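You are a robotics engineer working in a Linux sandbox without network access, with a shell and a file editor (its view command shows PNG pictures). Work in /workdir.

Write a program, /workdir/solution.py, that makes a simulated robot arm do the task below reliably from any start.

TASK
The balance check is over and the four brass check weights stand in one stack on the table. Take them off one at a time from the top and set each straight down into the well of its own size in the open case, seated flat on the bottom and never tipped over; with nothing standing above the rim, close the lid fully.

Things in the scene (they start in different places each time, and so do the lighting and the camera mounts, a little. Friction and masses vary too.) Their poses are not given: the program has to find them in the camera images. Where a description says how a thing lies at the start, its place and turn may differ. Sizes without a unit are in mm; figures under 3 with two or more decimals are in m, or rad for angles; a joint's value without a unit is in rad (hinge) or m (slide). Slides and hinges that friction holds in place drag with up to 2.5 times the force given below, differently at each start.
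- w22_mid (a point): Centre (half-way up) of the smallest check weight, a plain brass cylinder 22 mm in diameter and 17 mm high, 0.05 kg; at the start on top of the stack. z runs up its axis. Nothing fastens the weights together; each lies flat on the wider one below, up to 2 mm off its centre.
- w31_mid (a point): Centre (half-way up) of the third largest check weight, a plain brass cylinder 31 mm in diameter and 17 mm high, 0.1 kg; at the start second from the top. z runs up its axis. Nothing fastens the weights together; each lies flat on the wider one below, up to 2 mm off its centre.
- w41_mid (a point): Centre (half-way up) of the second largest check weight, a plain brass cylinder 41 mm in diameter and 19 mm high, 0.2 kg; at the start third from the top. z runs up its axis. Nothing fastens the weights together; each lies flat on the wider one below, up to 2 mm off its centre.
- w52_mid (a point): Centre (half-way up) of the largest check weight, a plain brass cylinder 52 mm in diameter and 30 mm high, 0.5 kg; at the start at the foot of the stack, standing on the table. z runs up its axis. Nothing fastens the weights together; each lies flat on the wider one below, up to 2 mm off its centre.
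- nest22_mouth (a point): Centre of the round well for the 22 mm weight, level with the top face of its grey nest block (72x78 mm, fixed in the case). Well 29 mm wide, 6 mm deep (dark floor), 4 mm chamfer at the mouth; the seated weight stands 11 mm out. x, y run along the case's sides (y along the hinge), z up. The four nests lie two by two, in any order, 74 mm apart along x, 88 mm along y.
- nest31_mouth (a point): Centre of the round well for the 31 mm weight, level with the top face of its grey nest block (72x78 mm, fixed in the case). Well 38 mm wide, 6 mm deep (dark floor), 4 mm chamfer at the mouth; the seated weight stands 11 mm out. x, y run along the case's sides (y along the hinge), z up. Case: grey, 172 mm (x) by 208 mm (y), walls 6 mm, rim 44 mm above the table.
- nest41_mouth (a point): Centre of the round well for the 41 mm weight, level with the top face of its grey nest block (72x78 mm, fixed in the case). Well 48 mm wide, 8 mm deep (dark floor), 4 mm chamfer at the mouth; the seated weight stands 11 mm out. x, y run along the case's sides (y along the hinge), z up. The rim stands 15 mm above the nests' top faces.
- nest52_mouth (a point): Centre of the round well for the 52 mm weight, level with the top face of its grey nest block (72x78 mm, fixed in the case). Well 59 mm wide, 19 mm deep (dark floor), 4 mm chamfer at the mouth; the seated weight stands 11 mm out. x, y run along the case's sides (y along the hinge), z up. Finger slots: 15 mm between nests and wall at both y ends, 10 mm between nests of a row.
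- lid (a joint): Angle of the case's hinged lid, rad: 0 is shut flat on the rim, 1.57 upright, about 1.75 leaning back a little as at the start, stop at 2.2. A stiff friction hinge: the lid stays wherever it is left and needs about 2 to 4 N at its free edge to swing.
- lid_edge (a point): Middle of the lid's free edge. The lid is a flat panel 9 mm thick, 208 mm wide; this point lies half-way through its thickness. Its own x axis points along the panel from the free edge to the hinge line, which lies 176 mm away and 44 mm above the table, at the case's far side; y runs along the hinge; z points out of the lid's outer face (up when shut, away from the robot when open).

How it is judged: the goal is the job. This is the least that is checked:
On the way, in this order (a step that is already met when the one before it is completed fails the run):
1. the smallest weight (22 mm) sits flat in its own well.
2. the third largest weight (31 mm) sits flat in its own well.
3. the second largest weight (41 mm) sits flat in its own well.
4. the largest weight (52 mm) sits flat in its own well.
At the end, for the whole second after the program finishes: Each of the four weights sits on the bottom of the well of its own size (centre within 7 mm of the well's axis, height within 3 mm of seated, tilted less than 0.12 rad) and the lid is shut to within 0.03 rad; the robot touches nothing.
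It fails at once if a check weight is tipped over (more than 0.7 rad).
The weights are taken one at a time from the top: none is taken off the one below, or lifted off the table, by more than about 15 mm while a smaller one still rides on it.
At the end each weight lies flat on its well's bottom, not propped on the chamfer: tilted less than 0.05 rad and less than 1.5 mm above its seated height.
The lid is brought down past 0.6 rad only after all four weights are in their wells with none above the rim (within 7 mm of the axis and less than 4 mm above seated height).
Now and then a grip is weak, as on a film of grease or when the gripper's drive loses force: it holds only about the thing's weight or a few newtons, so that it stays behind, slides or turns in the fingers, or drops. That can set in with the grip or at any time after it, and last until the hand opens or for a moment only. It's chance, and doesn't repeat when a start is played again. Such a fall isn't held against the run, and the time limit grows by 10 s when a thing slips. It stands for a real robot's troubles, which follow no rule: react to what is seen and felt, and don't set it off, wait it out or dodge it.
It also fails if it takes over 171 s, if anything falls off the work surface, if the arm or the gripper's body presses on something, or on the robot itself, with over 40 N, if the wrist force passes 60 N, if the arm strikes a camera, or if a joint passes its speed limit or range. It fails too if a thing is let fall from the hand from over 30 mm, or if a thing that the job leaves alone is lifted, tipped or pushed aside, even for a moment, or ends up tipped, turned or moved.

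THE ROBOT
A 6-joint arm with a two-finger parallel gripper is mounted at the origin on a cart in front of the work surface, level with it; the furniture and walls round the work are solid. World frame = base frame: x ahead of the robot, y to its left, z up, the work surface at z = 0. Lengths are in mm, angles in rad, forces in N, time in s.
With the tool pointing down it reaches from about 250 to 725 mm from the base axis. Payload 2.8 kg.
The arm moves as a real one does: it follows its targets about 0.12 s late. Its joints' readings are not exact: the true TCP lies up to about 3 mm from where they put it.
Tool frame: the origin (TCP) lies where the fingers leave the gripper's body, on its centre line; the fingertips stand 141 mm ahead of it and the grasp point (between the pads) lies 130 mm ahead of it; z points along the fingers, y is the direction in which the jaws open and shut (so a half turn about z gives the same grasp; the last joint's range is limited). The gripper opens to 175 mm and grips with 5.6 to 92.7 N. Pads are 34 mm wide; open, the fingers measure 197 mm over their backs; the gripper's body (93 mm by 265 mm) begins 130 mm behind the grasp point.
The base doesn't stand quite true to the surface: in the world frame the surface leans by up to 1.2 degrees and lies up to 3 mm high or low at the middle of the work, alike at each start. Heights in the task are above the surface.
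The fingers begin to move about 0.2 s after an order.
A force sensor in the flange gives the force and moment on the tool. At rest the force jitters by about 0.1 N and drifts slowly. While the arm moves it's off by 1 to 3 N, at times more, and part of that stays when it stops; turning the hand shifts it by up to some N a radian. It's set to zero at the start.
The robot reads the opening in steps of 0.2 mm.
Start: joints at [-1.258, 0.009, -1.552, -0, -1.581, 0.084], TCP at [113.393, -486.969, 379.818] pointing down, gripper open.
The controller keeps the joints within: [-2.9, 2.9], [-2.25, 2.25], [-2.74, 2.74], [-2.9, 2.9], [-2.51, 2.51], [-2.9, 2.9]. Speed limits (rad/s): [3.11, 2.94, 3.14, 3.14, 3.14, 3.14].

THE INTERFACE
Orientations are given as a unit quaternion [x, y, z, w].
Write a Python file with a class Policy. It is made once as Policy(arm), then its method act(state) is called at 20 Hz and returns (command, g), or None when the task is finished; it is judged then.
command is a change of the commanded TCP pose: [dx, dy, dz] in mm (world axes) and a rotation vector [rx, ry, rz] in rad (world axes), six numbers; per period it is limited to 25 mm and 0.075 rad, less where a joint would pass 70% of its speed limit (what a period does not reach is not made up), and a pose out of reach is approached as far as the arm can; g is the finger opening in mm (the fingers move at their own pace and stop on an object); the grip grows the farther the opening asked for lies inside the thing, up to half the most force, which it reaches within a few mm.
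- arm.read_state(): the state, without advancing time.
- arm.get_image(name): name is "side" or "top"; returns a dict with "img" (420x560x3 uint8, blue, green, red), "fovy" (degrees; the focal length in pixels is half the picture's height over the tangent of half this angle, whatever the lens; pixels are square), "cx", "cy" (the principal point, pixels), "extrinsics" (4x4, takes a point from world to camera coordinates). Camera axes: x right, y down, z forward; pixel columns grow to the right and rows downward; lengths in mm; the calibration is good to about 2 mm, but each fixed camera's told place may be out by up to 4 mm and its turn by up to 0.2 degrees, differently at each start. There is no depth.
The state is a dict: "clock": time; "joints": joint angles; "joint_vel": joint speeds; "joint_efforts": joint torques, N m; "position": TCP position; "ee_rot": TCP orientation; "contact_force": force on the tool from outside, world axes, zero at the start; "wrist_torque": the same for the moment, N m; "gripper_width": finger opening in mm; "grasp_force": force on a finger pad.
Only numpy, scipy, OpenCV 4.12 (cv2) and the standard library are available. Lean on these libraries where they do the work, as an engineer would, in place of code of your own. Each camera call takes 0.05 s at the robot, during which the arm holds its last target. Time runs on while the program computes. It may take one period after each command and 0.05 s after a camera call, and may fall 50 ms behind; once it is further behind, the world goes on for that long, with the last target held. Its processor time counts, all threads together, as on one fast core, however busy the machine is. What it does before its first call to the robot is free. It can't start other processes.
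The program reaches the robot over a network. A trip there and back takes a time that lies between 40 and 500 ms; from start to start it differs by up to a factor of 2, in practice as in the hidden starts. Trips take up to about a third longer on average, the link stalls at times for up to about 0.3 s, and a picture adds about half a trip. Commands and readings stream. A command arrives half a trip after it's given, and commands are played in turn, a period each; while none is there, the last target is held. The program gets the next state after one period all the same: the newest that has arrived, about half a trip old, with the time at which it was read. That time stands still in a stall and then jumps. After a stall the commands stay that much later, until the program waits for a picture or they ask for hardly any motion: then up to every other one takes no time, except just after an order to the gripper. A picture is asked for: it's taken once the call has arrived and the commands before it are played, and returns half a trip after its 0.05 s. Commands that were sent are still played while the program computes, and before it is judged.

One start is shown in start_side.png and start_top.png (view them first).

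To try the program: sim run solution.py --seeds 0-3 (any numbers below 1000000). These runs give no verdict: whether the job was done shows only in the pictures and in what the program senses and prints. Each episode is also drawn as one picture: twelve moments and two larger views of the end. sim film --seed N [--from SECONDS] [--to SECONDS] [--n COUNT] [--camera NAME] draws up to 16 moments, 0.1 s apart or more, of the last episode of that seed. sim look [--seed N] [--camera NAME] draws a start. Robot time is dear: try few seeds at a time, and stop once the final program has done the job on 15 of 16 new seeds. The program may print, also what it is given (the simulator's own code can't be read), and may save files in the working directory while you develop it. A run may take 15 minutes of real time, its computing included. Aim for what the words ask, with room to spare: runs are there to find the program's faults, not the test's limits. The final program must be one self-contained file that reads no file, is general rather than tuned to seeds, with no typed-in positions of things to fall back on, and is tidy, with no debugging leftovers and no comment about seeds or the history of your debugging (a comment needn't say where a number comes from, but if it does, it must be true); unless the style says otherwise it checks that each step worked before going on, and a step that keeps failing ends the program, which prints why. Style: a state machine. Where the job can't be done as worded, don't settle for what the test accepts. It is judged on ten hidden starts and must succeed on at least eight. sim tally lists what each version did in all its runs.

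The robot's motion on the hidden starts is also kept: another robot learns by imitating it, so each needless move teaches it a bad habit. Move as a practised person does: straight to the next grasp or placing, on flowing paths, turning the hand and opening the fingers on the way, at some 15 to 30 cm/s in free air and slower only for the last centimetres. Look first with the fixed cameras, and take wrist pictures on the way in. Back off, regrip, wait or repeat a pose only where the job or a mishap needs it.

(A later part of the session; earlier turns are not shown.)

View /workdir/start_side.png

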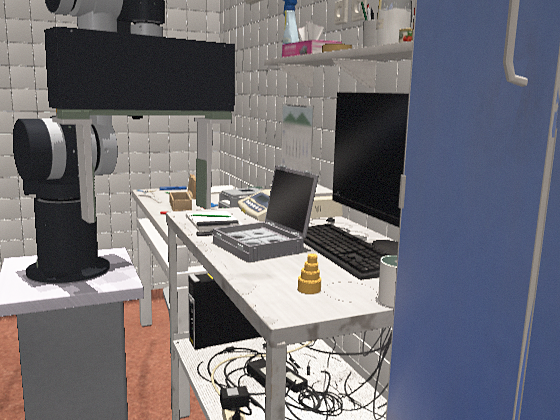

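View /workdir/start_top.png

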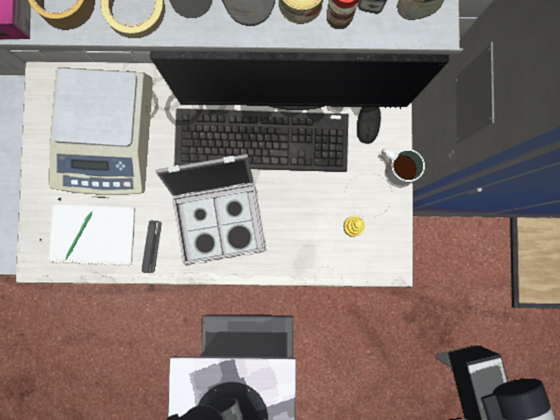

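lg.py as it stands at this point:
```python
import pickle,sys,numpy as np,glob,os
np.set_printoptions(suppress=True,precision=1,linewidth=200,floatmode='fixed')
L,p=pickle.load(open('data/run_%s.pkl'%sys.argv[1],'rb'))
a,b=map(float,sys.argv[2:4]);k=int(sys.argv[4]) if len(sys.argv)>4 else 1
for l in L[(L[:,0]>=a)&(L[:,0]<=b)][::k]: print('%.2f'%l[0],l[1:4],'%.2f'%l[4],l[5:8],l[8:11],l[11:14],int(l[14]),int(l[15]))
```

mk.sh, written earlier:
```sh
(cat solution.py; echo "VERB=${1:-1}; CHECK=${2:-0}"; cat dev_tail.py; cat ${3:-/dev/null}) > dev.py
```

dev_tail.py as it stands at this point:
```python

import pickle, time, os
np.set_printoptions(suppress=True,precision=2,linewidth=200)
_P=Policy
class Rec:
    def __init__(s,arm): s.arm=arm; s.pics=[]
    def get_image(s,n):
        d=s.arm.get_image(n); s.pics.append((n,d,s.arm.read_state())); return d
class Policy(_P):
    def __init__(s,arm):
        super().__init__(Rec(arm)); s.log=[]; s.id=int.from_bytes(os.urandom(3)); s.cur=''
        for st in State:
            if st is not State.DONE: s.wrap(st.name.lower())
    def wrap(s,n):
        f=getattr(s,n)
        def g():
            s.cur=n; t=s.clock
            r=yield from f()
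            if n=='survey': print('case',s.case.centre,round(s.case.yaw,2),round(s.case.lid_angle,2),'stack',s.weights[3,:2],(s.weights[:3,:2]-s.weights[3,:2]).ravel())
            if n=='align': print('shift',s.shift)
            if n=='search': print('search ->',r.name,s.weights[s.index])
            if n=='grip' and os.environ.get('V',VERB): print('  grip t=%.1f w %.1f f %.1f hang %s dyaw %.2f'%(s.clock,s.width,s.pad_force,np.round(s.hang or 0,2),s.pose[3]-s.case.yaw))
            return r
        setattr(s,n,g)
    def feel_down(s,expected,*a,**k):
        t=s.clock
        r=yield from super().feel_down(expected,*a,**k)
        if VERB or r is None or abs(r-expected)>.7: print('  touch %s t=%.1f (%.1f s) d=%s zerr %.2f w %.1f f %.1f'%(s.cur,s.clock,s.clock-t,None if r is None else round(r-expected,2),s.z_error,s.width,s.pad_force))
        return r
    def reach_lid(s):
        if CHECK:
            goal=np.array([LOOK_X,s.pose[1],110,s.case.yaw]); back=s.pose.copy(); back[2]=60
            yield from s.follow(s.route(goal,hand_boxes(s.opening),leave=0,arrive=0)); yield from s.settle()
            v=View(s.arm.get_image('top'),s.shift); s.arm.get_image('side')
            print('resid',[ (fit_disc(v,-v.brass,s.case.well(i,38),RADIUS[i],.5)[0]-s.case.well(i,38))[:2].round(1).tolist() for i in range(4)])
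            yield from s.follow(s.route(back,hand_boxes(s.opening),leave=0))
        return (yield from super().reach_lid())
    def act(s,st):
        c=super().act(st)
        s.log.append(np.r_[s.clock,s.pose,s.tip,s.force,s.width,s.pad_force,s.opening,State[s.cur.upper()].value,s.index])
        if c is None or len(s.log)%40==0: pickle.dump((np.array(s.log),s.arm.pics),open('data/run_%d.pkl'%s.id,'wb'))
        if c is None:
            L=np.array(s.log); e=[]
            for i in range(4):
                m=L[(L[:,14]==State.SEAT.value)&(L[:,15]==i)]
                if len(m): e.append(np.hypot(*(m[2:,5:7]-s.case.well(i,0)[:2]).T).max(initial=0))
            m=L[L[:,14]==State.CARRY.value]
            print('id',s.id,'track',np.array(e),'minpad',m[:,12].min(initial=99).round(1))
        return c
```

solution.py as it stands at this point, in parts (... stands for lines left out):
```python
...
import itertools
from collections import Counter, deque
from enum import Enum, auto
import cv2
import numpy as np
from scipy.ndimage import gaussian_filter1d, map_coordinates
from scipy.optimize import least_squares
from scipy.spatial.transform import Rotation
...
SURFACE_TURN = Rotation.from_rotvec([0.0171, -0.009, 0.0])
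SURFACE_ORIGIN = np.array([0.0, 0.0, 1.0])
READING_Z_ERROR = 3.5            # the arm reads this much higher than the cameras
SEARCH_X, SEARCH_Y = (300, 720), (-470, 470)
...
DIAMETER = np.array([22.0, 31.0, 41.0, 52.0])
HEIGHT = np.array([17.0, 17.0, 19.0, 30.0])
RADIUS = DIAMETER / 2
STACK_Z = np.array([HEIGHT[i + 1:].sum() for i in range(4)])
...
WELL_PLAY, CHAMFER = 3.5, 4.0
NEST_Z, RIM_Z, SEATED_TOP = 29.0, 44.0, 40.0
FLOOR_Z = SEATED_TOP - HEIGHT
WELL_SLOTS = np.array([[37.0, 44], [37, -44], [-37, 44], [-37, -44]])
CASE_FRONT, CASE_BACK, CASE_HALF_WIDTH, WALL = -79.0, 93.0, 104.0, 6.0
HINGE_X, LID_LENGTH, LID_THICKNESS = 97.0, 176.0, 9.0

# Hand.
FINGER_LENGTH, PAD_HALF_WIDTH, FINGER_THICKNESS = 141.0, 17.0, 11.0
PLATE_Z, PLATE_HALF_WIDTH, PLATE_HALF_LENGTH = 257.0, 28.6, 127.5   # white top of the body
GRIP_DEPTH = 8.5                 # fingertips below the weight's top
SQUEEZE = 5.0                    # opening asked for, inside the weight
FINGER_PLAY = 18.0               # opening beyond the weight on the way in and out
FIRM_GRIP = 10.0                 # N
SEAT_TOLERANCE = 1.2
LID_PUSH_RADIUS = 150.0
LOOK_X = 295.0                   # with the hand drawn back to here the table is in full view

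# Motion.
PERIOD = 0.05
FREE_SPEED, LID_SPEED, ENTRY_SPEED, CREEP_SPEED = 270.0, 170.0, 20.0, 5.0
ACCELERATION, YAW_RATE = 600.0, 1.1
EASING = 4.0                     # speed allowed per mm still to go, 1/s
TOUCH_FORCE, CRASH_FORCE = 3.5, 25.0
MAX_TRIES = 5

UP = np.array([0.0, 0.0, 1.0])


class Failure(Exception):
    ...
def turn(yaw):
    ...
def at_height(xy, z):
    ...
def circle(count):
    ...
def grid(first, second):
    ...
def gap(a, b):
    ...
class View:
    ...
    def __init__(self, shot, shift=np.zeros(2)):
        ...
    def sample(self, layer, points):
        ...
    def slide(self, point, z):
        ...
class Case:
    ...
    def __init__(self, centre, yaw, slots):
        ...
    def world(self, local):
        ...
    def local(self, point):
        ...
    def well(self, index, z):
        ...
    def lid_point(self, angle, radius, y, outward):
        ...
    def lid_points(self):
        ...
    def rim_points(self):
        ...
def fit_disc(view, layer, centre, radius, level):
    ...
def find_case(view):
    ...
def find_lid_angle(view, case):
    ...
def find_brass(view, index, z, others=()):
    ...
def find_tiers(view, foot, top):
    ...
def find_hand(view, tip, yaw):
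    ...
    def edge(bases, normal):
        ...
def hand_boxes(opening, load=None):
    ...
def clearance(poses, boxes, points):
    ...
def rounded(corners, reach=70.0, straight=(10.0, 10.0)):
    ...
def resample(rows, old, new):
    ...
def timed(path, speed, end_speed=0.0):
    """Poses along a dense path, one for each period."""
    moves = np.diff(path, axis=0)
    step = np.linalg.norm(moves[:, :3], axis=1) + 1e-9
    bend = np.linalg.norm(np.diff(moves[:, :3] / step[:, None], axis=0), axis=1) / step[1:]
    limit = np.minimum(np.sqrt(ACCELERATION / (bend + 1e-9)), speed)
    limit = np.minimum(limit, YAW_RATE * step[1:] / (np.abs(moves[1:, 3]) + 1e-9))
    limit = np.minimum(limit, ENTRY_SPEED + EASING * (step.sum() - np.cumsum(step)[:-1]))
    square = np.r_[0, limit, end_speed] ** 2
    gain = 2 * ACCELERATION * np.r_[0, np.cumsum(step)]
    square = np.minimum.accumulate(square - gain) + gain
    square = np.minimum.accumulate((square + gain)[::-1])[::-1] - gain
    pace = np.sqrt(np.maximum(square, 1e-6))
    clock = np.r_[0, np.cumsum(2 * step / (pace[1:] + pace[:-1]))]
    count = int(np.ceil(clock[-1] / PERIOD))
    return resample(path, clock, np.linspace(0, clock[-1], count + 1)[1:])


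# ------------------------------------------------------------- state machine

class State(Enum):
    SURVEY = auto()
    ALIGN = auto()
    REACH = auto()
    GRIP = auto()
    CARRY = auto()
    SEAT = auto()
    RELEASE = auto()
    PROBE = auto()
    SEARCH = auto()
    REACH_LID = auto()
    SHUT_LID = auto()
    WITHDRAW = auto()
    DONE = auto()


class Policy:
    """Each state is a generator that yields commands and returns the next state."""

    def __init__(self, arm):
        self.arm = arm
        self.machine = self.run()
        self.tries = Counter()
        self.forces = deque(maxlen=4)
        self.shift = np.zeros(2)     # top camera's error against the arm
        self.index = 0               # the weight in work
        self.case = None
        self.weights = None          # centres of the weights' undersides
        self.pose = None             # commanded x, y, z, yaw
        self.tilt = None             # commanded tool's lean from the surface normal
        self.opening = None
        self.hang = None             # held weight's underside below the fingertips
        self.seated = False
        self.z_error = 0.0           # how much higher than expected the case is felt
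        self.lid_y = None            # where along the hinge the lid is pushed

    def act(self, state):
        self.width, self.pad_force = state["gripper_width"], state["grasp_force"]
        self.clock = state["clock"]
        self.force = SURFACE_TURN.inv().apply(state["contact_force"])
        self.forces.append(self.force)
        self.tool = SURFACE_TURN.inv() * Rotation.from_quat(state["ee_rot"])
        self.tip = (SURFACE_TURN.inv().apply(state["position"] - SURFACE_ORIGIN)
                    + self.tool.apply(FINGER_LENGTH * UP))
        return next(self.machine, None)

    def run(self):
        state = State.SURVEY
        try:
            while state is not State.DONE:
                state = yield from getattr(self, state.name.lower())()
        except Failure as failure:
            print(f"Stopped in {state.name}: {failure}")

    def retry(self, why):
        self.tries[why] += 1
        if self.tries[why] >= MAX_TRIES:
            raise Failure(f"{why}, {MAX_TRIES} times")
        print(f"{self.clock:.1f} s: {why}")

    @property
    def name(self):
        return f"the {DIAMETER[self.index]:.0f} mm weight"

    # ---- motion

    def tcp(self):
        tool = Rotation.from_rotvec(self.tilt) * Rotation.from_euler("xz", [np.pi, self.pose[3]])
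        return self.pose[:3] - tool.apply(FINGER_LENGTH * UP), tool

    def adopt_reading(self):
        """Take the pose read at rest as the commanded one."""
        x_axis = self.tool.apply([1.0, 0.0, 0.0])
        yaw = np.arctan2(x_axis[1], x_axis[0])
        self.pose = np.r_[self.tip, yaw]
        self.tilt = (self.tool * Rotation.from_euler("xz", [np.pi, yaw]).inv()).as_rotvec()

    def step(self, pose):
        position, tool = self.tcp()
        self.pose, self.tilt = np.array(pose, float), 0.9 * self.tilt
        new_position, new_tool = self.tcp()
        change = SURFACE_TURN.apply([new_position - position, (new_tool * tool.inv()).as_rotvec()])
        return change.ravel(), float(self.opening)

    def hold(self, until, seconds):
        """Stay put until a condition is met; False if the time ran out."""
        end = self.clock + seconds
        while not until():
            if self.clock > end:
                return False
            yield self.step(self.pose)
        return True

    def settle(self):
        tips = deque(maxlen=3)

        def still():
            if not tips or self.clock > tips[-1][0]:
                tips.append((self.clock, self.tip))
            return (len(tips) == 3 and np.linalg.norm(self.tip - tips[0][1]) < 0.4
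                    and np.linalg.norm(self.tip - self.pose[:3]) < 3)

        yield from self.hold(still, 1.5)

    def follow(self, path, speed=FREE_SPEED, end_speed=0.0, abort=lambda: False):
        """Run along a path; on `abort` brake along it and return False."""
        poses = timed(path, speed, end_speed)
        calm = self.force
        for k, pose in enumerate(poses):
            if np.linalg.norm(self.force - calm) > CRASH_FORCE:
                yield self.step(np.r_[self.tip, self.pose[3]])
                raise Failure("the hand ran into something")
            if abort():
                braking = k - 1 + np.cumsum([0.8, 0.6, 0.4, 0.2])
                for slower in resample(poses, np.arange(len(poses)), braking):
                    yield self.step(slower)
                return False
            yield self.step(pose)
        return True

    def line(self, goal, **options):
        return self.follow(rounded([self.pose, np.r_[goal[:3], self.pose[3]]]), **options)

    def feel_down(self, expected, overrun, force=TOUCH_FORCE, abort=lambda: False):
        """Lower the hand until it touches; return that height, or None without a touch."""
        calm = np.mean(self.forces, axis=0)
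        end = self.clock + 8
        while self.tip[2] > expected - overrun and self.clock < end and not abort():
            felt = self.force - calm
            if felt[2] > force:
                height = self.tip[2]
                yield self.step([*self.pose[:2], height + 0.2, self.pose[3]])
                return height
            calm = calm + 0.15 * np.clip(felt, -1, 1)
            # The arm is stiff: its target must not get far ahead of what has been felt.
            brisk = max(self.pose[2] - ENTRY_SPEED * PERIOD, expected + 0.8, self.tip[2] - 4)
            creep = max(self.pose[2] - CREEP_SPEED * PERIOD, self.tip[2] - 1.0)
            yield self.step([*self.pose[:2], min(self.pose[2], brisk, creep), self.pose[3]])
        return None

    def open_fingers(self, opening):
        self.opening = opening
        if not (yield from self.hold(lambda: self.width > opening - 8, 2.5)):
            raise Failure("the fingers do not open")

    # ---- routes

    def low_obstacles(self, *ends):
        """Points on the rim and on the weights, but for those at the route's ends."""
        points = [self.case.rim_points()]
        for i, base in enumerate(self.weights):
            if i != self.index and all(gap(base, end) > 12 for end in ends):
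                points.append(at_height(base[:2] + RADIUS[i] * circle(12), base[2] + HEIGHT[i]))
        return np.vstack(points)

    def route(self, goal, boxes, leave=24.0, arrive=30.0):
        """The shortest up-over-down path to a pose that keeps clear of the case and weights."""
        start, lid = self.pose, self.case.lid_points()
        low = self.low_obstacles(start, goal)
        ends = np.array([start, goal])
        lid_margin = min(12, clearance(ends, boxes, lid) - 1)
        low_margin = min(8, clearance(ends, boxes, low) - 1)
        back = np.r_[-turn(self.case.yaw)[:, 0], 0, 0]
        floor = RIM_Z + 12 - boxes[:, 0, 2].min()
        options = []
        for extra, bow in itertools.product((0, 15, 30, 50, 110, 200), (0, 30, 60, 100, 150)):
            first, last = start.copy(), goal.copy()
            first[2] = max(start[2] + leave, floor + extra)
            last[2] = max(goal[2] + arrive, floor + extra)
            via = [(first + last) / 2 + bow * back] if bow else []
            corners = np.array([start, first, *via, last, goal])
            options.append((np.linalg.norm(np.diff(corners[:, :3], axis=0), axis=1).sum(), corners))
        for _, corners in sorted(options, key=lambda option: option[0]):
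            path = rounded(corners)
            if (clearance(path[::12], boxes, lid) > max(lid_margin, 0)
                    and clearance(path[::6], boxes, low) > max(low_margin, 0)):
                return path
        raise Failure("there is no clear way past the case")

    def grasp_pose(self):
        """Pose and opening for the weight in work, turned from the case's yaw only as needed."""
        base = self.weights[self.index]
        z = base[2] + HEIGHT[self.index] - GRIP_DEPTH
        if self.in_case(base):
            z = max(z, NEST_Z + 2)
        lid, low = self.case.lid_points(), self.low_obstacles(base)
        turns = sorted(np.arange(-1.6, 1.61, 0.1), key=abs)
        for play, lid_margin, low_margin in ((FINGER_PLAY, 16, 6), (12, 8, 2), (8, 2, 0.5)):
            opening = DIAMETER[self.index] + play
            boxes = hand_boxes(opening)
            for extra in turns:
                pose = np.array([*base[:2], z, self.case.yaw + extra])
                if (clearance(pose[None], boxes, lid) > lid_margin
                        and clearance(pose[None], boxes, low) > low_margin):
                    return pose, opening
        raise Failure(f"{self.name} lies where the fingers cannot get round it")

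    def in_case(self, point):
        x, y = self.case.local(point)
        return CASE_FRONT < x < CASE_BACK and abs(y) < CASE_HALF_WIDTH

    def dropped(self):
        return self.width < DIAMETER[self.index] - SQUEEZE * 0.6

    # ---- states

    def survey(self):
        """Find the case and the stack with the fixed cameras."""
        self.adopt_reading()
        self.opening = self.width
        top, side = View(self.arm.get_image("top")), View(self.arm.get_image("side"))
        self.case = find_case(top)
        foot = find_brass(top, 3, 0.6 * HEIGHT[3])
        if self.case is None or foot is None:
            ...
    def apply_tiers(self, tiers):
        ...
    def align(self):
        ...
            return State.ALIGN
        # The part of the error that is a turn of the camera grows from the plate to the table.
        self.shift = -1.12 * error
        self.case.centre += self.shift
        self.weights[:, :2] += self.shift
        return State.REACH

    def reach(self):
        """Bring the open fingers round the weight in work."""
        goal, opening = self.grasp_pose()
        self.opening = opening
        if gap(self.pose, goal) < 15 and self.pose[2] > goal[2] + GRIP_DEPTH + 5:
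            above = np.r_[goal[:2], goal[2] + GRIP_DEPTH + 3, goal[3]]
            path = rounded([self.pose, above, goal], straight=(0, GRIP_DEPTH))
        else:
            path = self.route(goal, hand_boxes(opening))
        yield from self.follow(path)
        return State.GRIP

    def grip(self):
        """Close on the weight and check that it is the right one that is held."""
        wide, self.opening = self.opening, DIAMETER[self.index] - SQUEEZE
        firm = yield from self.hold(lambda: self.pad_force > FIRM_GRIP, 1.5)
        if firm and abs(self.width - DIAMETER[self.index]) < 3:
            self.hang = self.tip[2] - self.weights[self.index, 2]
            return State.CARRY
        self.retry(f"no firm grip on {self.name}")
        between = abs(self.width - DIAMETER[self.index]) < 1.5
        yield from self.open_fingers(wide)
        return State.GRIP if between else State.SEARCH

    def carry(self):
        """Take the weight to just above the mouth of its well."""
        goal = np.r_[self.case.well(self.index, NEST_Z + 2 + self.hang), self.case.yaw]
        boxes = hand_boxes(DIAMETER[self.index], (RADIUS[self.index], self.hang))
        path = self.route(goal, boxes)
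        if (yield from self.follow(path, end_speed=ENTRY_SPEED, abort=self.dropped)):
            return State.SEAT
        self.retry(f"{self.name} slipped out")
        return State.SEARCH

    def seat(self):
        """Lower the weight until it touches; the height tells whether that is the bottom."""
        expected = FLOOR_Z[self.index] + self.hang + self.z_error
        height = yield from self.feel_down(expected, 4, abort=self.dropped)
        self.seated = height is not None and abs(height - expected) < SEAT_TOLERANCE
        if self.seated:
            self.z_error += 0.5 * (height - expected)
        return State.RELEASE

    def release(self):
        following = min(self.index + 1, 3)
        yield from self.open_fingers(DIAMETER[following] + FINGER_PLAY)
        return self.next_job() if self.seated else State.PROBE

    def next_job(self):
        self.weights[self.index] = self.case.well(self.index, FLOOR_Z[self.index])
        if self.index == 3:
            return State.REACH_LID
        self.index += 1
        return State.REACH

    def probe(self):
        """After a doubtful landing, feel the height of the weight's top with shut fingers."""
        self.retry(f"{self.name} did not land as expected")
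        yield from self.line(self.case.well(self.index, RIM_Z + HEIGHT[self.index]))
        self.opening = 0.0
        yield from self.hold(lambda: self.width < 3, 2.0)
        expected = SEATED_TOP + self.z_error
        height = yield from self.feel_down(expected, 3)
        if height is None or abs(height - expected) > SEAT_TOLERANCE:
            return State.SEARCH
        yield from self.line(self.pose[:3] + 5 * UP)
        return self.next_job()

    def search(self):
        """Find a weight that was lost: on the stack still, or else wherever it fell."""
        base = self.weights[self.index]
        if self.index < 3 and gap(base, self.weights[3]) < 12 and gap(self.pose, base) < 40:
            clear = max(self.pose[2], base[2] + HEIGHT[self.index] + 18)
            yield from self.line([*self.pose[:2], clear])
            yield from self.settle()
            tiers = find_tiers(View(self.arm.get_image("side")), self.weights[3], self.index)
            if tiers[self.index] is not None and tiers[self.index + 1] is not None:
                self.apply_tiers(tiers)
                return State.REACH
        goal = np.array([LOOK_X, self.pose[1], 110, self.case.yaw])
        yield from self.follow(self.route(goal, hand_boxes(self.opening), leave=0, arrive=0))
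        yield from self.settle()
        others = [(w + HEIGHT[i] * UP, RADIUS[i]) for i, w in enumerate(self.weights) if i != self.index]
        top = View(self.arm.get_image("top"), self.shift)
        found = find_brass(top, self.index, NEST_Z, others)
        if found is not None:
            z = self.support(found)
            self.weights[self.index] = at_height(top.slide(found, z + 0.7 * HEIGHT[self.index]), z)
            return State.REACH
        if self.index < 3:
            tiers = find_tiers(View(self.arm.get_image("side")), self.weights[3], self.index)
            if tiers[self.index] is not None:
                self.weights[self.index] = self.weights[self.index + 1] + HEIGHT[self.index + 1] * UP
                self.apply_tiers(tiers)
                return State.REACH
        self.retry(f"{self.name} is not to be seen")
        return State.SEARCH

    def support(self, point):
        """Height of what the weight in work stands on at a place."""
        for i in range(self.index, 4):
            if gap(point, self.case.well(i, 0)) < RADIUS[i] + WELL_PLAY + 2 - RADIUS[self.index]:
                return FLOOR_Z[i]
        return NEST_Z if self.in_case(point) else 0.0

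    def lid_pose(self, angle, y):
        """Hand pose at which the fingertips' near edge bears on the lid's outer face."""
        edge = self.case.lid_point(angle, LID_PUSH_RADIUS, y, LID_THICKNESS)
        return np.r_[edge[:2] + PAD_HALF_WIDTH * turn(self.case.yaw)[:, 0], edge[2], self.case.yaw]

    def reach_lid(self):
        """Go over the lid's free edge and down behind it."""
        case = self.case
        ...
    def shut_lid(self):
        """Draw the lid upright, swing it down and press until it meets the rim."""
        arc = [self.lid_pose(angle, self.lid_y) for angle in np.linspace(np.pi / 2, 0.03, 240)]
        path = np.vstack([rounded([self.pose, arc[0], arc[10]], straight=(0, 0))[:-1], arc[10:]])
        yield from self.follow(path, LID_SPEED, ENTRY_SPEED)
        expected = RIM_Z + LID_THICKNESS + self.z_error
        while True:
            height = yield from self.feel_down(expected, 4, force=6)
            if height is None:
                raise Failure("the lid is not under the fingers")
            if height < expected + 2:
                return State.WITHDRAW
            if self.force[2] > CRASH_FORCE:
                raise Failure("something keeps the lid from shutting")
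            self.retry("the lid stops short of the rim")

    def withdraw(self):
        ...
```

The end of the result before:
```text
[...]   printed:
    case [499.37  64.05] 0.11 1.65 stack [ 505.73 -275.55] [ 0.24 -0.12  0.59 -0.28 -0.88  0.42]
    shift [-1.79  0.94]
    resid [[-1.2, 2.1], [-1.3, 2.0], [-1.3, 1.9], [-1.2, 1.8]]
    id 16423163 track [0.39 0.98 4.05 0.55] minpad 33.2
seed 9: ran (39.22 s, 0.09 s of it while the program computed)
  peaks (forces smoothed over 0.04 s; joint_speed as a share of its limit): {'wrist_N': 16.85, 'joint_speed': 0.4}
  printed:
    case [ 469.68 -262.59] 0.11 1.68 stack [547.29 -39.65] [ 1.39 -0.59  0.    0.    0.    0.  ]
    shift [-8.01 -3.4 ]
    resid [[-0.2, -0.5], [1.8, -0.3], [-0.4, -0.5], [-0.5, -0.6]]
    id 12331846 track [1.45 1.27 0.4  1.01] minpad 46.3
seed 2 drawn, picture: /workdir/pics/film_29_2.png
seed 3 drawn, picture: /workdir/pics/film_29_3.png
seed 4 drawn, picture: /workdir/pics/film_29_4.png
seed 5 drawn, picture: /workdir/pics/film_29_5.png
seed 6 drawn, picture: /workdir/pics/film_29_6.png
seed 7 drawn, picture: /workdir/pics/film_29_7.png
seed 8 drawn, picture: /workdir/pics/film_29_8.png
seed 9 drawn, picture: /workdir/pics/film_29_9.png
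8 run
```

```bash
cd /workdir; python3 lg.py 13675163 14.4 18.5; python3 lg.py 16423163 0 50 | awk '$(NF-1)==6 && $NF==2' | head -12; python3 -c "
import numpy as np
D=np.array([[76,-157,.5,.2],[-269,-32,-.6,-.8],[-55,-271,0,1.6],[-249,-77,0,-.4],[70,-230,0,-.4],[-207,-22,0,-.5],[22,-144,0,.5],[-172,48,0,-.85],[64,-275,0,1.95],[-263,-40,0,-.5]])
A=np.c_[D[:,0]+130,D[:,1]+130,np.ones(10)];x=np.linalg.lstsq(A,D[:,3],rcond=None)[0];print(x,(A@x-D[:,3]).round(1))"; sim film --seed 3 --from 14.6 --to 17.6 --n 12
```

```text
14.43 [490.7 -74.9  40.5] 0.03 [490.6 -74.5  41.5] [-1.5 -0.2 -0.4] [58.9  0.0 36.0] 4 2
14.48 [490.7 -74.9  40.5] 0.03 [490.6 -74.5  40.8] [-2.2  0.2 -0.9] [58.9  0.0 36.0] 4 2
14.54 [490.7 -74.9  40.5] 0.03 [490.6 -74.8  40.4] [-2.6  0.1 -0.7] [58.9  0.0 36.0] 4 2
14.58 [490.7 -74.9  40.5] 0.03 [490.6 -74.8  40.3] [-2.6  0.1 -0.3] [58.9  0.0 36.0] 4 2
14.64 [490.7 -74.9  40.5] 0.03 [490.7 -74.9  40.3] [-2.9 -0.2 -0.6] [54.9  0.0 36.0] 4 2
14.69 [490.7 -74.9  40.5] 0.03 [490.7 -74.9  40.3] [-2.8  0.3 -0.6] [45.2  0.0 36.0] 4 2
14.74 [490.7 -74.9  41.4] 0.03 [490.7 -75.0  40.3] [-2.9  0.6  0.1] [39.8 46.7 36.0] 5 2
14.78 [490.7 -74.9  43.4] 0.03 [490.7 -75.0  40.3] [-2.9 -0.6  0.4] [39.8 46.4 36.0] 5 2
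14.84 [490.7 -74.9  47.1] 0.03 [490.7 -74.9  40.3] [-3.1 -0.6  0.2] [39.8 46.4 36.0] 5 2
14.88 [490.7 -75.0  51.2] 0.03 [490.7 -74.9  40.3] [-3.1 -0.3  0.7] [39.8 46.4 36.0] 5 2
14.93 [490.9 -76.0  54.3] 0.03 [490.7 -74.8  40.3] [-2.7 -0.5  0.3] [40.2 19.3 36.0] 5 2
14.93 [491.2 -78.8  57.2] 0.03 [490.7 -74.8  40.3] [-2.7 -0.5  0.3] [40.2 19.3 36.0] 5 2
14.93 [491.7 -83.6  59.9] 0.03 [490.7 -74.8  40.3] [-2.7 -0.5  0.3] [40.2 19.3 36.0] 5 2
14.93 [492.4 -90.1  62.2] 0.03 [490.7 -74.8  40.3] [-2.7 -0.5  0.3] [40.2 19.3 36.0] 5 2
14.93 [493.3 -98.3  64.1] 0.03 [490.7 -74.8  40.3] [-2.7 -0.5  0.3] [40.2 19.3 36.0] 5 2
15.18 [ 494.4 -108.1   65.6] 0.03 [489.3 -74.4  47.0] [-1.9  0.1  0.5] [39.0  0.2 36.0] 5 2
15.23 [ 495.3 -117.1   66.5] 0.03 [490.2 -74.5  48.8] [-2.2 -0.7 -0.1] [37.0  0.0 36.0] 5 2
15.28 [ 496.1 -124.4   67.0] 0.03 [490.3 -74.5  49.9] [-2.1 -0.2 -1.5] [36.4  0.0 36.0] 5 2
15.33 [ 496.7 -129.5   67.3] 0.03 [490.1 -74.5  51.6] [-2.2  0.7 -2.0] [36.2  0.0 36.0] 5 2
15.39 [ 497.0 -132.1   67.5] 0.03 [490.5 -76.2  54.6] [-1.9  1.9 -1.2] [36.0  0.0 36.0] 5 2
15.44 [ 496.2 -132.1   67.7] 0.03 [491.4 -80.0  57.8] [-2.8  0.9 -2.1] [36.0  0.0 36.0] 9 2
15.49 [ 494.2 -132.1   68.1] 0.03 [492.9 -86.0  61.5] [-2.2  1.7 -0.3] [36.0  0.0 36.0] 9 2
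15.54 [ 490.8 -132.1   68.8] 0.03 [494.4 -94.0  64.7] [-1.5  1.2  0.1] [36.0  0.0 36.0] 9 2
15.59 [ 485.9 -132.1   69.8] 0.03 [ 495.8 -103.1   66.9] [-2.4  0.2  0.2] [36.0  0.0 36.0] 9 2
15.63 [ 479.7 -132.1   71.1] 0.03 [ 496.6 -110.9   68.0] [-0.8 -0.5  0.6] [36.0  0.0 36.0] 9 2
15.69 [ 472.1 -132.1   72.7] 0.03 [ 497.3 -120.6   68.6] [-1.2 -1.5 -0.5] [36.0  0.0 36.0] 9 2
15.74 [ 463.1 -132.1   74.6] 0.03 [ 497.4 -126.9   68.5] [-1.1 -1.6 -0.4] [36.0  0.0 36.0] 9 2
15.78 [ 452.8 -132.1   76.8] 0.03 [ 497.3 -129.7   68.2] [-1.1 -1.8 -0.5] [36.0  0.0 36.0] 9 2
15.84 [ 441.1 -132.1   79.3] 0.03 [ 496.3 -132.2   67.7] [-2.0 -0.9 -0.3] [36.0  0.0 36.0] 9 2
15.89 [ 428.3 -132.1   82.0] 0.03 [ 495.2 -132.6   67.7] [-0.2 -0.9 -0.2] [36.0  0.0 36.0] 9 2
15.93 [ 415.5 -132.1   84.6] 0.03 [ 492.9 -132.3   67.7] [-0.2 -0.5 -0.1] [36.0  0.0 36.0] 9 2
15.97 [ 402.7 -132.1   87.3] 0.03 [ 489.3 -132.0   67.9] [ 0.2 -1.2 -1.3] [36.0  0.0 36.0] 9 2
16.04 [ 389.9 -132.1   90.0] 0.03 [ 481.4 -131.5   69.2] [-1.6 -0.8 -1.4] [36.0  0.0 36.0] 9 2
16.08 [ 377.0 -132.1   92.7] 0.03 [ 475.5 -131.4   70.5] [-1.1  0.2 -2.4] [36.0  0.0 36.0] 9 2
16.14 [ 364.3 -132.1   95.4] 0.03 [ 465.8 -131.3   72.8] [-1.4 -0.3 -0.6] [36.0  0.0 36.0] 9 2
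16.18 [ 352.6 -132.1   97.9] 0.03 [ 459.5 -131.3   74.3] [ 0.0 -1.0 -1.5] [36.0  0.0 36.0] 9 2
16.24 [ 342.2 -132.1  100.1] 0.03 [ 444.9 -131.3   77.5] [-0.4 -0.3 -0.3] [36.0  0.0 36.0] 9 2
16.29 [ 333.2 -132.1  102.0] 0.03 [ 432.8 -131.3   80.1] [-1.7 -0.3 -0.3] [36.0  0.0 36.0] 9 2
16.34 [ 325.7 -132.1  103.5] 0.03 [ 420.2 -131.3   83.0] [-1.6 -1.2 -1.0] [36.0  0.0 36.0] 9 2
16.38 [ 319.4 -132.1  104.9] 0.03 [ 409.6 -131.4   85.4] [-1.8 -0.2 -0.3] [36.0  0.0 36.0] 9 2
16.44 [ 314.2 -132.1  106.0] 0.03 [ 394.7 -131.4   88.8] [-2.2  0.1 -0.5] [36.0  0.0 36.0] 9 2
16.48 [ 310.0 -132.1  106.8] 0.03 [ 384.1 -131.4   91.1] [-1.6 -0.2 -1.5] [36.0  0.0 36.0] 9 2
16.53 [ 306.5 -132.1  107.6] 0.03 [ 371.5 -131.5   93.9] [-2.2 -0.2 -1.1] [36.0  0.0 36.0] 9 2
16.58 [ 303.6 -132.1  108.2] 0.03 [ 359.6 -131.5   96.5] [-3.2  0.7 -0.5] [36.0  0.0 36.0] 9 2
16.63 [ 301.2 -132.1  108.7] 0.03 [ 348.7 -131.5   99.0] [-3.5 -0.0  0.3] [36.0  0.0 36.0] 9 2
16.69 [ 299.3 -132.1  109.1] 0.03 [ 337.6 -131.6  101.5] [-3.0 -1.2 -0.3] [36.0  0.0 36.0] 9 2
16.73 [ 297.6 -132.1  109.4] 0.03 [ 330.9 -131.6  103.1] [-2.9 -0.3 -0.8] [36.0  0.0 36.0] 9 2
16.79 [ 296.3 -132.1  109.7] 0.03 [ 322.9 -131.7  104.9] [-2.5  0.4 -0.9] [36.0  0.0 36.0] 9 2
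16.84 [ 295.6 -132.1  109.9] 0.03 [ 317.2 -131.7  106.0] [-1.7  0.7 -0.7] [36.0  0.0 36.0] 9 2
16.88 [ 295.0 -132.1  110.0] 0.03 [ 313.2 -131.7  106.8] [-2.3  0.1 -0.9] [36.0  0.0 36.0] 9 2
16.94 [ 295.0 -132.1  110.0] 0.03 [ 308.6 -131.7  107.7] [-2.7  1.0 -0.3] [36.0  0.0 36.0] 9 2
16.99 [ 295.0 -132.1  110.0] 0.03 [ 305.4 -131.7  108.2] [-1.5 -0.3 -0.4] [36.0  0.0 36.0] 9 2
17.03 [ 295.0 -132.1  110.0] 0.03 [ 303.1 -131.8  108.4] [-1.9  0.2 -0.2] [36.0  0.0 36.0] 9 2
17.08 [ 295.0 -132.1  110.0] 0.03 [ 300.7 -131.8  108.7] [-1.5  0.1  0.0] [36.0  0.0 36.0] 9 2
17.13 [ 295.0 -132.1  110.0] 0.03 [ 298.7 -131.8  108.9] [-1.7  0.3 -0.8] [36.0  0.0 36.0] 9 2
17.19 [ 295.0 -132.1  110.0] 0.03 [ 297.0 -131.8  109.1] [-1.5  0.4 -0.4] [36.0  0.0 36.0] 9 2
17.24 [ 295.0 -132.1  110.0] 0.03 [ 295.9 -131.8  109.3] [-1.8 -0.2 -0.7] [36.0  0.0 36.0] 9 2
17.29 [ 295.0 -132.1  110.0] 0.03 [ 295.3 -131.9  109.4] [-1.6 -0.2 -0.6] [36.0  0.0 36.0] 9 2
17.34 [ 295.0 -132.1  110.0] 0.03 [ 295.0 -131.9  109.5] [-1.8  0.2 -0.3] [36.0  0.0 36.0] 9 2
17.38 [ 295.0 -132.1  110.9] 0.03 [ 294.9 -131.9  109.5] [-2.1 -0.0 -0.4] [36.0  0.0 59.0] 3 2
17.80 [ 295.0 -132.1  113.0] 0.03 [ 294.7 -131.9  109.4] [-1.7  0.3 -0.2] [36.0  0.0 59.0] 3 2
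17.85 [ 295.0 -132.1  116.6] 0.03 [ 294.8 -131.9  109.5] [-1.5  0.5 -0.2] [36.0  0.0 59.0] 3 2
17.89 [ 295.0 -132.1  120.4] 0.03 [ 294.7 -131.9  109.5] [-1.4  0.0 -0.3] [36.0  0.0 59.0] 3 2
17.94 [ 295.9 -131.8  122.8] 0.03 [ 294.3 -131.8  109.6] [-1.2  0.1 -0.5] [36.0  0.0 59.0] 3 2
17.98 [ 298.2 -131.1  124.5] 0.03 [ 293.5 -131.5  109.8] [-1.8 -0.3 -1.8] [36.0  0.0 59.0] 3 2
18.04 [ 302.3 -129.9  125.5] 0.03 [ 292.6 -131.2  111.6] [-2.5 -1.0 -2.0] [37.0  0.0 59.0] 3 2
18.10 [ 307.9 -128.3  125.5] 0.03 [ 292.9 -131.3  115.4] [-3.3  0.0 -0.7] [46.2  0.0 59.0] 3 2
18.15 [ 314.9 -126.3  124.8] 0.03 [ 294.2 -131.6  119.0] [-1.8 -0.8 -0.3] [54.3  0.0 59.0] 3 2
18.20 [ 323.2 -123.8  123.3] 0.03 [ 296.2 -132.0  122.3] [-2.8 -1.1 -0.3] [57.3  0.0 59.0] 3 2
18.25 [ 332.8 -121.0  121.0] 0.03 [ 299.4 -131.8  125.0] [-2.4 -0.9 -0.2] [58.5  0.0 59.0] 3 2
18.30 [ 343.7 -117.8  118.0] 0.03 [ 303.1 -130.6  126.3] [-2.3  0.2  0.2] [58.9  0.0 59.0] 3 2
18.33 [ 355.8 -114.3  114.3] 0.03 [ 306.1 -129.3  126.5] [-3.8  0.3  0.8] [58.9  0.0 59.0] 3 2
18.39 [ 368.1 -110.7  110.3] 0.03 [ 313.8 -126.8  125.6] [-4.0 -1.1  0.1] [58.9  0.0 59.0] 3 2
18.43 [ 380.4 -107.2  106.3] 0.03 [ 320.6 -124.8  124.4] [-3.6 -0.4  0.8] [58.9  0.0 59.0] 3 2
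18.49 [ 392.6 -103.6  102.3] 0.03 [ 331.5 -121.6  121.8] [-2.8 -0.6  0.8] [58.9  0.0 59.0] 3 2
20.52 [465.8  17.1  41.4] 0.11 [465.8  13.0  61.7] [ 6.9  2.5 -2.3] [40.0 33.2 36.0] 6 2
20.52 [465.8  17.1  41.4] 0.11 [465.8  13.0  61.7] [ 6.9  2.5 -2.3] [40.0 33.2 36.0] 6 2
20.52 [465.8  17.1  41.4] 0.11 [465.8  13.0  61.7] [ 6.9  2.5 -2.3] [40.0 33.2 36.0] 6 2
20.77 [465.8  17.1  41.4] 0.11 [465.3  17.3  46.5] [ 7.8  1.4 -2.0] [40.0 33.2 36.0] 6 2
20.82 [465.8  17.1  40.6] 0.11 [465.2  17.2  44.6] [ 7.7  1.3 -2.2] [40.0 33.2 36.0] 6 2
20.88 [465.8  17.1  39.6] 0.11 [465.1  17.1  43.4] [ 7.8  1.3 -1.6] [40.0 33.2 36.0] 6 2
20.93 [465.8  17.1  38.6] 0.11 [465.4  17.1  42.5] [ 7.9  1.6 -1.5] [40.0 33.2 36.0] 6 2
20.98 [465.8  17.1  37.8] 0.11 [465.6  17.0  41.8] [ 7.6  1.0 -1.7] [40.0 33.2 36.0] 6 2
21.02 [465.8  17.1  37.3] 0.11 [465.5  17.0  41.3] [ 7.2  1.3 -1.4] [40.0 33.2 36.0] 6 2
21.08 [465.8  17.1  36.9] 0.11 [465.6  17.0  40.9] [ 7.4  1.5 -1.3] [40.0 33.2 36.0] 6 2
21.12 [465.8  17.1  36.5] 0.11 [465.8  17.0  40.5] [ 7.1  1.0 -1.1] [40.0 33.2 36.0] 6 2
21.18 [465.8  17.1  35.7] 0.11 [465.9  16.9  39.7] [ 8.0  0.7 -1.6] [40.0 33.2 36.0] 6 2
[-0.00061435 -0.00794027  0.17887747] [ 0.1  0.3 -0.3  0.2  1.3 -0.1 -0.3 -0.4 -0.7  0. ]
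picture: /workdir/pics/part_0_3.png
```

```bash
cd /workdir; python3 - <<'E'
s=open('solution.py').read()
def R(a,b):
    global s
    assert s.count(a)==1,a
    s=s.replace(a,b)
def between(a,b,new):
    global s
    i=s.index(a); j=s.index(b,i); s=s[:i]+new+s[j:]
R("257.0, 28.6, 127.5","264.0, 28.5, 127.0")
R("TOUCH_FORCE, CRASH_FORCE = 3.5, 25.0","TOUCH_FORCE, PRESS_FORCE, CRASH_FORCE = 3.5, 7.0, 25.0")
R("        self.seated = False\n","        self.seated = False\n        self.lost_at = None          # where the fingertips were when the weight went missing\n        self.astray = False          # the weight was found again, and may not lie flat\n")
between("    def feel_down","    def open_fingers",'''    def feel_down(self, expected, overrun, force=TOUCH_FORCE, abort=lambda: False):
        """Lower the hand until it touches; return that height, or None without a touch."""
        yield from self.hold(lambda: self.tip[2] < self.pose[2] + 5, 2.0)
        calm = np.mean(self.forces)
        end = self.clock + 8
        while self.tip[2] > expected - overrun and self.clock < end and not abort():
            felt = self.force[2] - calm
            if felt > force:
                height = self.tip[2]
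                yield self.step([*self.pose[:2], height + 0.2, self.pose[3]])
                return height
            calm += 0.1 * np.clip(felt, -1, 1)
            # The arm is stiff: its target must not get far ahead of what has been felt.
            brisk = max(self.pose[2] - ENTRY_SPEED * PERIOD, expected + 0.8, self.tip[2] - 4)
            creep = max(self.pose[2] - CREEP_SPEED * PERIOD, self.tip[2] - 1.0)
            yield self.step([*self.pose[:2], min(self.pose[2], brisk, creep), self.pose[3]])
        return None

    def land(self, expected, overrun, abort=lambda: False):
        """Like feel_down, but a touch that comes too early is confirmed by pressing harder."""
        height = yield from self.feel_down(expected, overrun, abort=abort)
        if height is not None and height > expected + SEAT_TOLERANCE:
            yield from self.hold(lambda: False, 0.3)
            height = yield from self.feel_down(expected, overrun, PRESS_FORCE, abort)
        return height

''')
R("self.forces.append(self.force)","self.forces.append(self.force[2])")
between("    def grasp_pose","    def in_case",'''    def grasp_pose(self):
        """Pose and opening for the weight in work, turned from the case's yaw only as needed."""
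        base = self.weights[self.index]
        z = base[2] + HEIGHT[self.index] - GRIP_DEPTH
        if self.in_case(base):
            z = max(z, NEST_Z + 2)
        # Height, finger play, room to the lid and room to the rest, roomiest first.
        options = [(z, FINGER_PLAY, 16, 6), (z, 12, 8, 2), (z, 8, 3, 0.5),
                   (max(z, RIM_Z + 2.5), FINGER_PLAY, 8, 2)]
        if self.astray:
            options.insert(0, (z, 2 * FINGER_PLAY, 16, 6))
        lid, low = self.case.lid_points(), self.low_obstacles(base)
        for height, play, lid_margin, low_margin in options:
            opening = DIAMETER[self.index] + play
            boxes = hand_boxes(opening)
            for extra in sorted(np.arange(-1.6, 1.61, 0.1), key=abs):
                pose = np.array([*base[:2], height, self.case.yaw + extra])
                if (clearance(pose[None], boxes, lid) > lid_margin
                        and clearance(pose[None], boxes, low) > low_margin):
                    return pose, opening
        raise Failure(f"{self.name} lies where the fingers cannot get round it")

''')
between("    def dropped","    # ---- states",'''    def dropped(self):
        """Whether the fingers have closed past the weight."""
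        if self.width > DIAMETER[self.index] - 0.6 * SQUEEZE:
            self.lost_at = self.tip
            return False
        return True

''')
between("    def reach(self)","    def release",'''    def reach(self):
        """Bring the open fingers round the weight in work."""
        goal, self.opening = self.grasp_pose()
        above = goal + [0, 0, GRIP_DEPTH + 3, 0]
        if self.astray:
            yield from self.follow(self.route(above + [0, 0, 12, 0], hand_boxes(self.opening)),
                                   end_speed=ENTRY_SPEED)
            height = yield from self.land(goal[2], -0.8)
            if height is not None and height > goal[2] + 3:
                self.retry(f"a finger came down on something by {self.name}")
                return State.SEARCH
        elif gap(self.pose, goal) < 15 and self.pose[2] > above[2] + 2:
            yield from self.open_fingers(self.opening)
            yield from self.follow(rounded([self.pose, above, goal], straight=(0, GRIP_DEPTH)))
        else:
            yield from self.follow(self.route(goal, hand_boxes(self.opening)))
        return State.GRIP

    def grip(self):
        """Close on the weight and check the width and the force of the grip."""
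        diameter = DIAMETER[self.index]
        wide, self.opening = self.opening, diameter - SQUEEZE
        yield from self.hold(lambda: self.width < diameter + 1 or self.pad_force > FIRM_GRIP, 2.0)
        firm = yield from self.hold(lambda: self.pad_force > FIRM_GRIP, 0.25)
        between = diameter - 3 < self.width < diameter + 3
        if firm and between:
            self.hang = self.tip[2] - self.weights[self.index, 2]
            return State.CARRY
        self.retry(f"no firm grip on {self.name}")
        yield from self.open_fingers(wide)
        return State.GRIP if between else State.SEARCH

    def carry(self):
        """Take the weight to just above the mouth of its well."""
        goal = np.r_[self.case.well(self.index, NEST_Z + 2 + self.hang), self.case.yaw]
        boxes = hand_boxes(DIAMETER[self.index], (RADIUS[self.index], self.hang))
        if (yield from self.follow(self.route(goal, boxes), end_speed=ENTRY_SPEED,
                                   abort=self.dropped)):
            return State.SEAT
        self.retry(f"{self.name} slipped out")
        if gap(self.lost_at, goal) < 5:
            return State.PROBE
        return State.CHECK_STACK if gap(self.lost_at, self.weights[3]) < 10 else State.SEARCH

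    def seat(self):
        """Lower the weight until it touches; the height tells whether that is the bottom."""
        expected = FLOOR_Z[self.index] + self.hang + self.z_error
        height = yield from self.land(expected, 4, abort=self.dropped)
        self.seated = height is not None and abs(height - expected) < SEAT_TOLERANCE
        if self.seated and not self.astray:
            self.z_error += 0.5 * (height - expected)
        if not self.seated:
            self.retry(f"{self.name} did not land as expected")
        return State.RELEASE

''')
R("""        self.index += 1
""","""        self.index, self.astray = self.index + 1, False
""")
between("    def probe(self)","    def support",'''    def probe(self):
        """After a doubtful landing, feel the height of the weight's top with shut fingers."""
        clear = np.clip(self.pose[2] + GRIP_DEPTH + 8, RIM_Z + 4, RIM_Z + HEIGHT[self.index] + 8)
        yield from self.line(self.case.well(self.index, clear))
        yield from self.settle()
        self.opening = 0.0
        yield from self.hold(lambda: self.width < 3, 2.0)
        expected = SEATED_TOP + self.z_error
        height = yield from self.land(expected, 3)
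        if height is None or abs(height - expected) > SEAT_TOLERANCE:
            return State.SEARCH
        yield from self.line(self.pose[:3] + 5 * UP)
        return self.next_job()

    def check_stack(self):
        """See from the side whether a weight lost at the lift has stayed on the stack."""
        if self.astray:
            return State.SEARCH
        clear = STACK_Z[self.index] + HEIGHT[self.index] + 18
        if self.pose[2] < clear:
            yield from self.line([*self.pose[:2], clear])
        yield from self.settle()
        return State.REACH if self.see_on_stack() else State.SEARCH

    def see_on_stack(self):
        tiers = find_tiers(View(self.arm.get_image("side")), self.weights[3], self.index)
        if tiers[self.index] is None:
            return False
        self.apply_tiers(tiers)
        self.weights[self.index, 2] = STACK_Z[self.index]
        return True

    def search(self):
        """Draw the hand out of the top camera's way and find the weight where it fell."""
        goal = np.array([LOOK_X, self.pose[1], max(self.pose[2] + 24, 100), self.case.yaw])
        if gap(self.pose, goal) > 10:
            yield from self.follow(self.route(goal, hand_boxes(self.opening), arrive=0))
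        yield from self.settle()
        self.astray = True
        others = [(base + HEIGHT[i] * UP, RADIUS[i])
                  for i, base in enumerate(self.weights) if i != self.index]
        top = View(self.arm.get_image("top"), self.shift)
        found = find_brass(top, self.index, NEST_Z, others)
        if found is not None:
            z = self.support(found)
            self.weights[self.index] = at_height(top.slide(found, z + 0.7 * HEIGHT[self.index]), z)
            return State.REACH
        if self.index < 3 and self.see_on_stack():
            return State.REACH
        self.retry(f"{self.name} is not to be seen")
        return State.SEARCH

''')
R("    SEARCH = auto()","    CHECK_STACK = auto()\n    SEARCH = auto()")
R("4, force=6)","4, PRESS_FORCE)")
open('solution.py','w').write(s)
s=open('dev_tail.py').read()
R("if n=='search':","if n in('search','check_stack'):")
R("print('search ->'","print(n,'->'")
open('dev_tail.py','w').write(s)
E
cat > inj.py <<'E'

_Q=Policy
class Policy(_Q):
    """dev only: ease the fingers once, part of the way through one carry"""
    n=0; done=False
    def act(s,st):
        c=super().act(st)
        if c is None: return c
        if s.cur=='carry' and not s.done:
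            k=int(abs(s.case.centre[1])); idx,frac=PLAN(k)
            if s.index==idx:
                w=s.case.well(idx,0); f=gap(s.pose,s.weights[idx])/gap(w,s.weights[idx])
                if f>=frac: s.done=True; s.n=4; print('INJECT',idx,frac,round(s.clock,1),s.pose)
        if s.n: s.n-=1; return c[0],DIAMETER[s.index]+1.
        return c
PLAN=lambda k:{76:(0,.3),269:(1,.75),54:(2,.55),55:(2,.55),248:(3,.97),69:(3,.4),207:(0,.85)}.get(k,(k%4,(k*37%100)/100))
E
sh mk.sh 0 0 inj.py; sim run dev.py --seeds 0-3
```

```text
seed 0: ran (52.09 s, 0.17 s of it while the program computed)
  peaks (forces smoothed over 0.04 s; joint_speed as a share of its limit): {'wrist_N': 9.7, 'joint_speed': 0.39}
  printed:
    case [483.63  76.34] -0.2 1.7 stack [ 544.87 -157.43] [ 0.32 -0.16 -0.19  0.1  -1.55  0.76]
    shift [-4.37 -2.53]
    5.3 s: the 22 mm weight slipped out
    check_stack -> REACH [ 540.78 -160.1    66.  ]
    INJECT 1 0.01 13.2 [ 539.34 -156.18   73.21    0.3 ]
    14.0 s: the 31 mm weight slipped out
    search -> REACH [ 539.68 -117.65    0.  ]
      touch reach t=19.6 (1.6 s) d=None zerr -0.02 w 49.0 f 0.0
    20.3 s: no firm grip on the 31 mm weight
    search -> REACH [ 539.65 -117.61    0.  ]
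      touch reach t=27.8 (2.2 s) d=None zerr -0.02 w 49.0 f 0.0
    28.4 s: no firm grip on the 31 mm weight
    search -> REACH [ 539.66 -117.62    0.  ]
      touch reach t=35.7 (1.7 s) d=None zerr -0.02 w 49.0 f 0.0
    36.4 s: no firm grip on the 31 mm weight
    search -> REACH [ 539.64 -117.67    0.  ]
      touch reach t=42.8 (1.4 s) d=None zerr -0.02 w 49.0 f 0.0
    43.5 s: no firm grip on the 31 mm weight
    search -> REACH [ 539.63 -117.67    0.  ]
      touch reach t=50.0 (1.5 s) d=None zerr -0.02 w 49.0 f 0.0
    Stopped in GRIP: no firm grip on the 31 mm weight, 5 times
    id 13810815 track [0.61] minpad 0.0
seed 1: ran (41.6 s, 0.11 s of it while the program computed)
  peaks (forces smoothed over 0.04 s; joint_speed as a share of its limit): {'wrist_N': 13.73, 'joint_speed': 0.37}
  printed:
    case [ 488.39 -269.18] 0.18 1.71 stack [567.65 -31.85] [-1.74  0.78 -2.    0.9  -1.87  0.84]
    shift [ 1.94 -6.55]
    INJECT 3 0.75 24.2 [ 516.72 -179.76   81.08   -0.  ]
    24.9 s: the 52 mm weight slipped out
    search -> REACH [ 521.83 -227.73   10.  ]
      touch reach t=30.6 (1.5 s) d=None zerr 0.07 w 70.0 f 0.0
    id 13012321 track [1.56 0.61 0.68 0.51] minpad 0.0
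seed 2: ran (44.63 s, 0.1 s of it while the program computed)
  peaks (forces smoothed over 0.04 s; joint_speed as a share of its limit): {'wrist_N': 15.95, 'joint_speed': 0.47}
  printed:
    case [477.53 -54.96] -0.17 1.77 stack [ 520.45 -270.93] [-0.24  0.12 -0.81  0.4  -0.25  0.13]
    shift [-4.41 -2.92]
      touch seat t=7.4 (1.4 s) d=-2.52 zerr 0.00 w 21.5 f 17.5
    7.4 s: the 22 mm weight did not land as expected
    INJECT 1 0.09 13.2 [ 507.16 -243.46   78.58    0.01]
    13.9 s: the 31 mm weight slipped out
    search -> REACH [ 475.32 -202.19    0.  ]
      touch reach t=19.6 (1.9 s) d=None zerr 0.00 w 67.1 f 0.0
    id 3220463 track [0.62 1.14 0.76 1.56] minpad 0.0
seed 3: ran (37.05 s, 0.11 s of it while the program computed)
  peaks (forces smoothed over 0.04 s; joint_speed as a share of its limit): {'wrist_N': 11.58, 'joint_speed': 0.26}
  printed:
    case [ 477.78 -248.86] 0.03 1.75 stack [492.78 -76.65] [ 0.15 -0.06  0.    0.    0.    0.  ]
    shift [-1.47  1.71]
    10.4 s: the 31 mm weight slipped out
    check_stack -> SEARCH [491.32 -74.93  49.  ]
    search -> REACH [491.66 -75.08  49.  ]
      touch reach t=17.1 (1.9 s) d=None zerr 0.04 w 67.1 f 0.0
    INJECT 3 0.39 29.1 [ 469.86 -167.35   79.29    0.03]
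    29.9 s: the 52 mm weight slipped out
    search -> REACH [ 476.22 -231.78   29.  ]
      touch reach t=35.2 (1.7 s) d=None zerr 0.09 w 88.0 f 0.0
    Stopped in CARRY: there is no clear way past the case
    id 10418395 track [0.76 0.54 0.57] minpad 0.0
seed 0 drawn, picture: /workdir/pics/film_33_0.png
seed 1 drawn, picture: /workdir/pics/film_33_1.png
seed 2 drawn, picture: /workdir/pics/film_33_2.png
seed 3 drawn, picture: /workdir/pics/film_33_3.png
4 run
```

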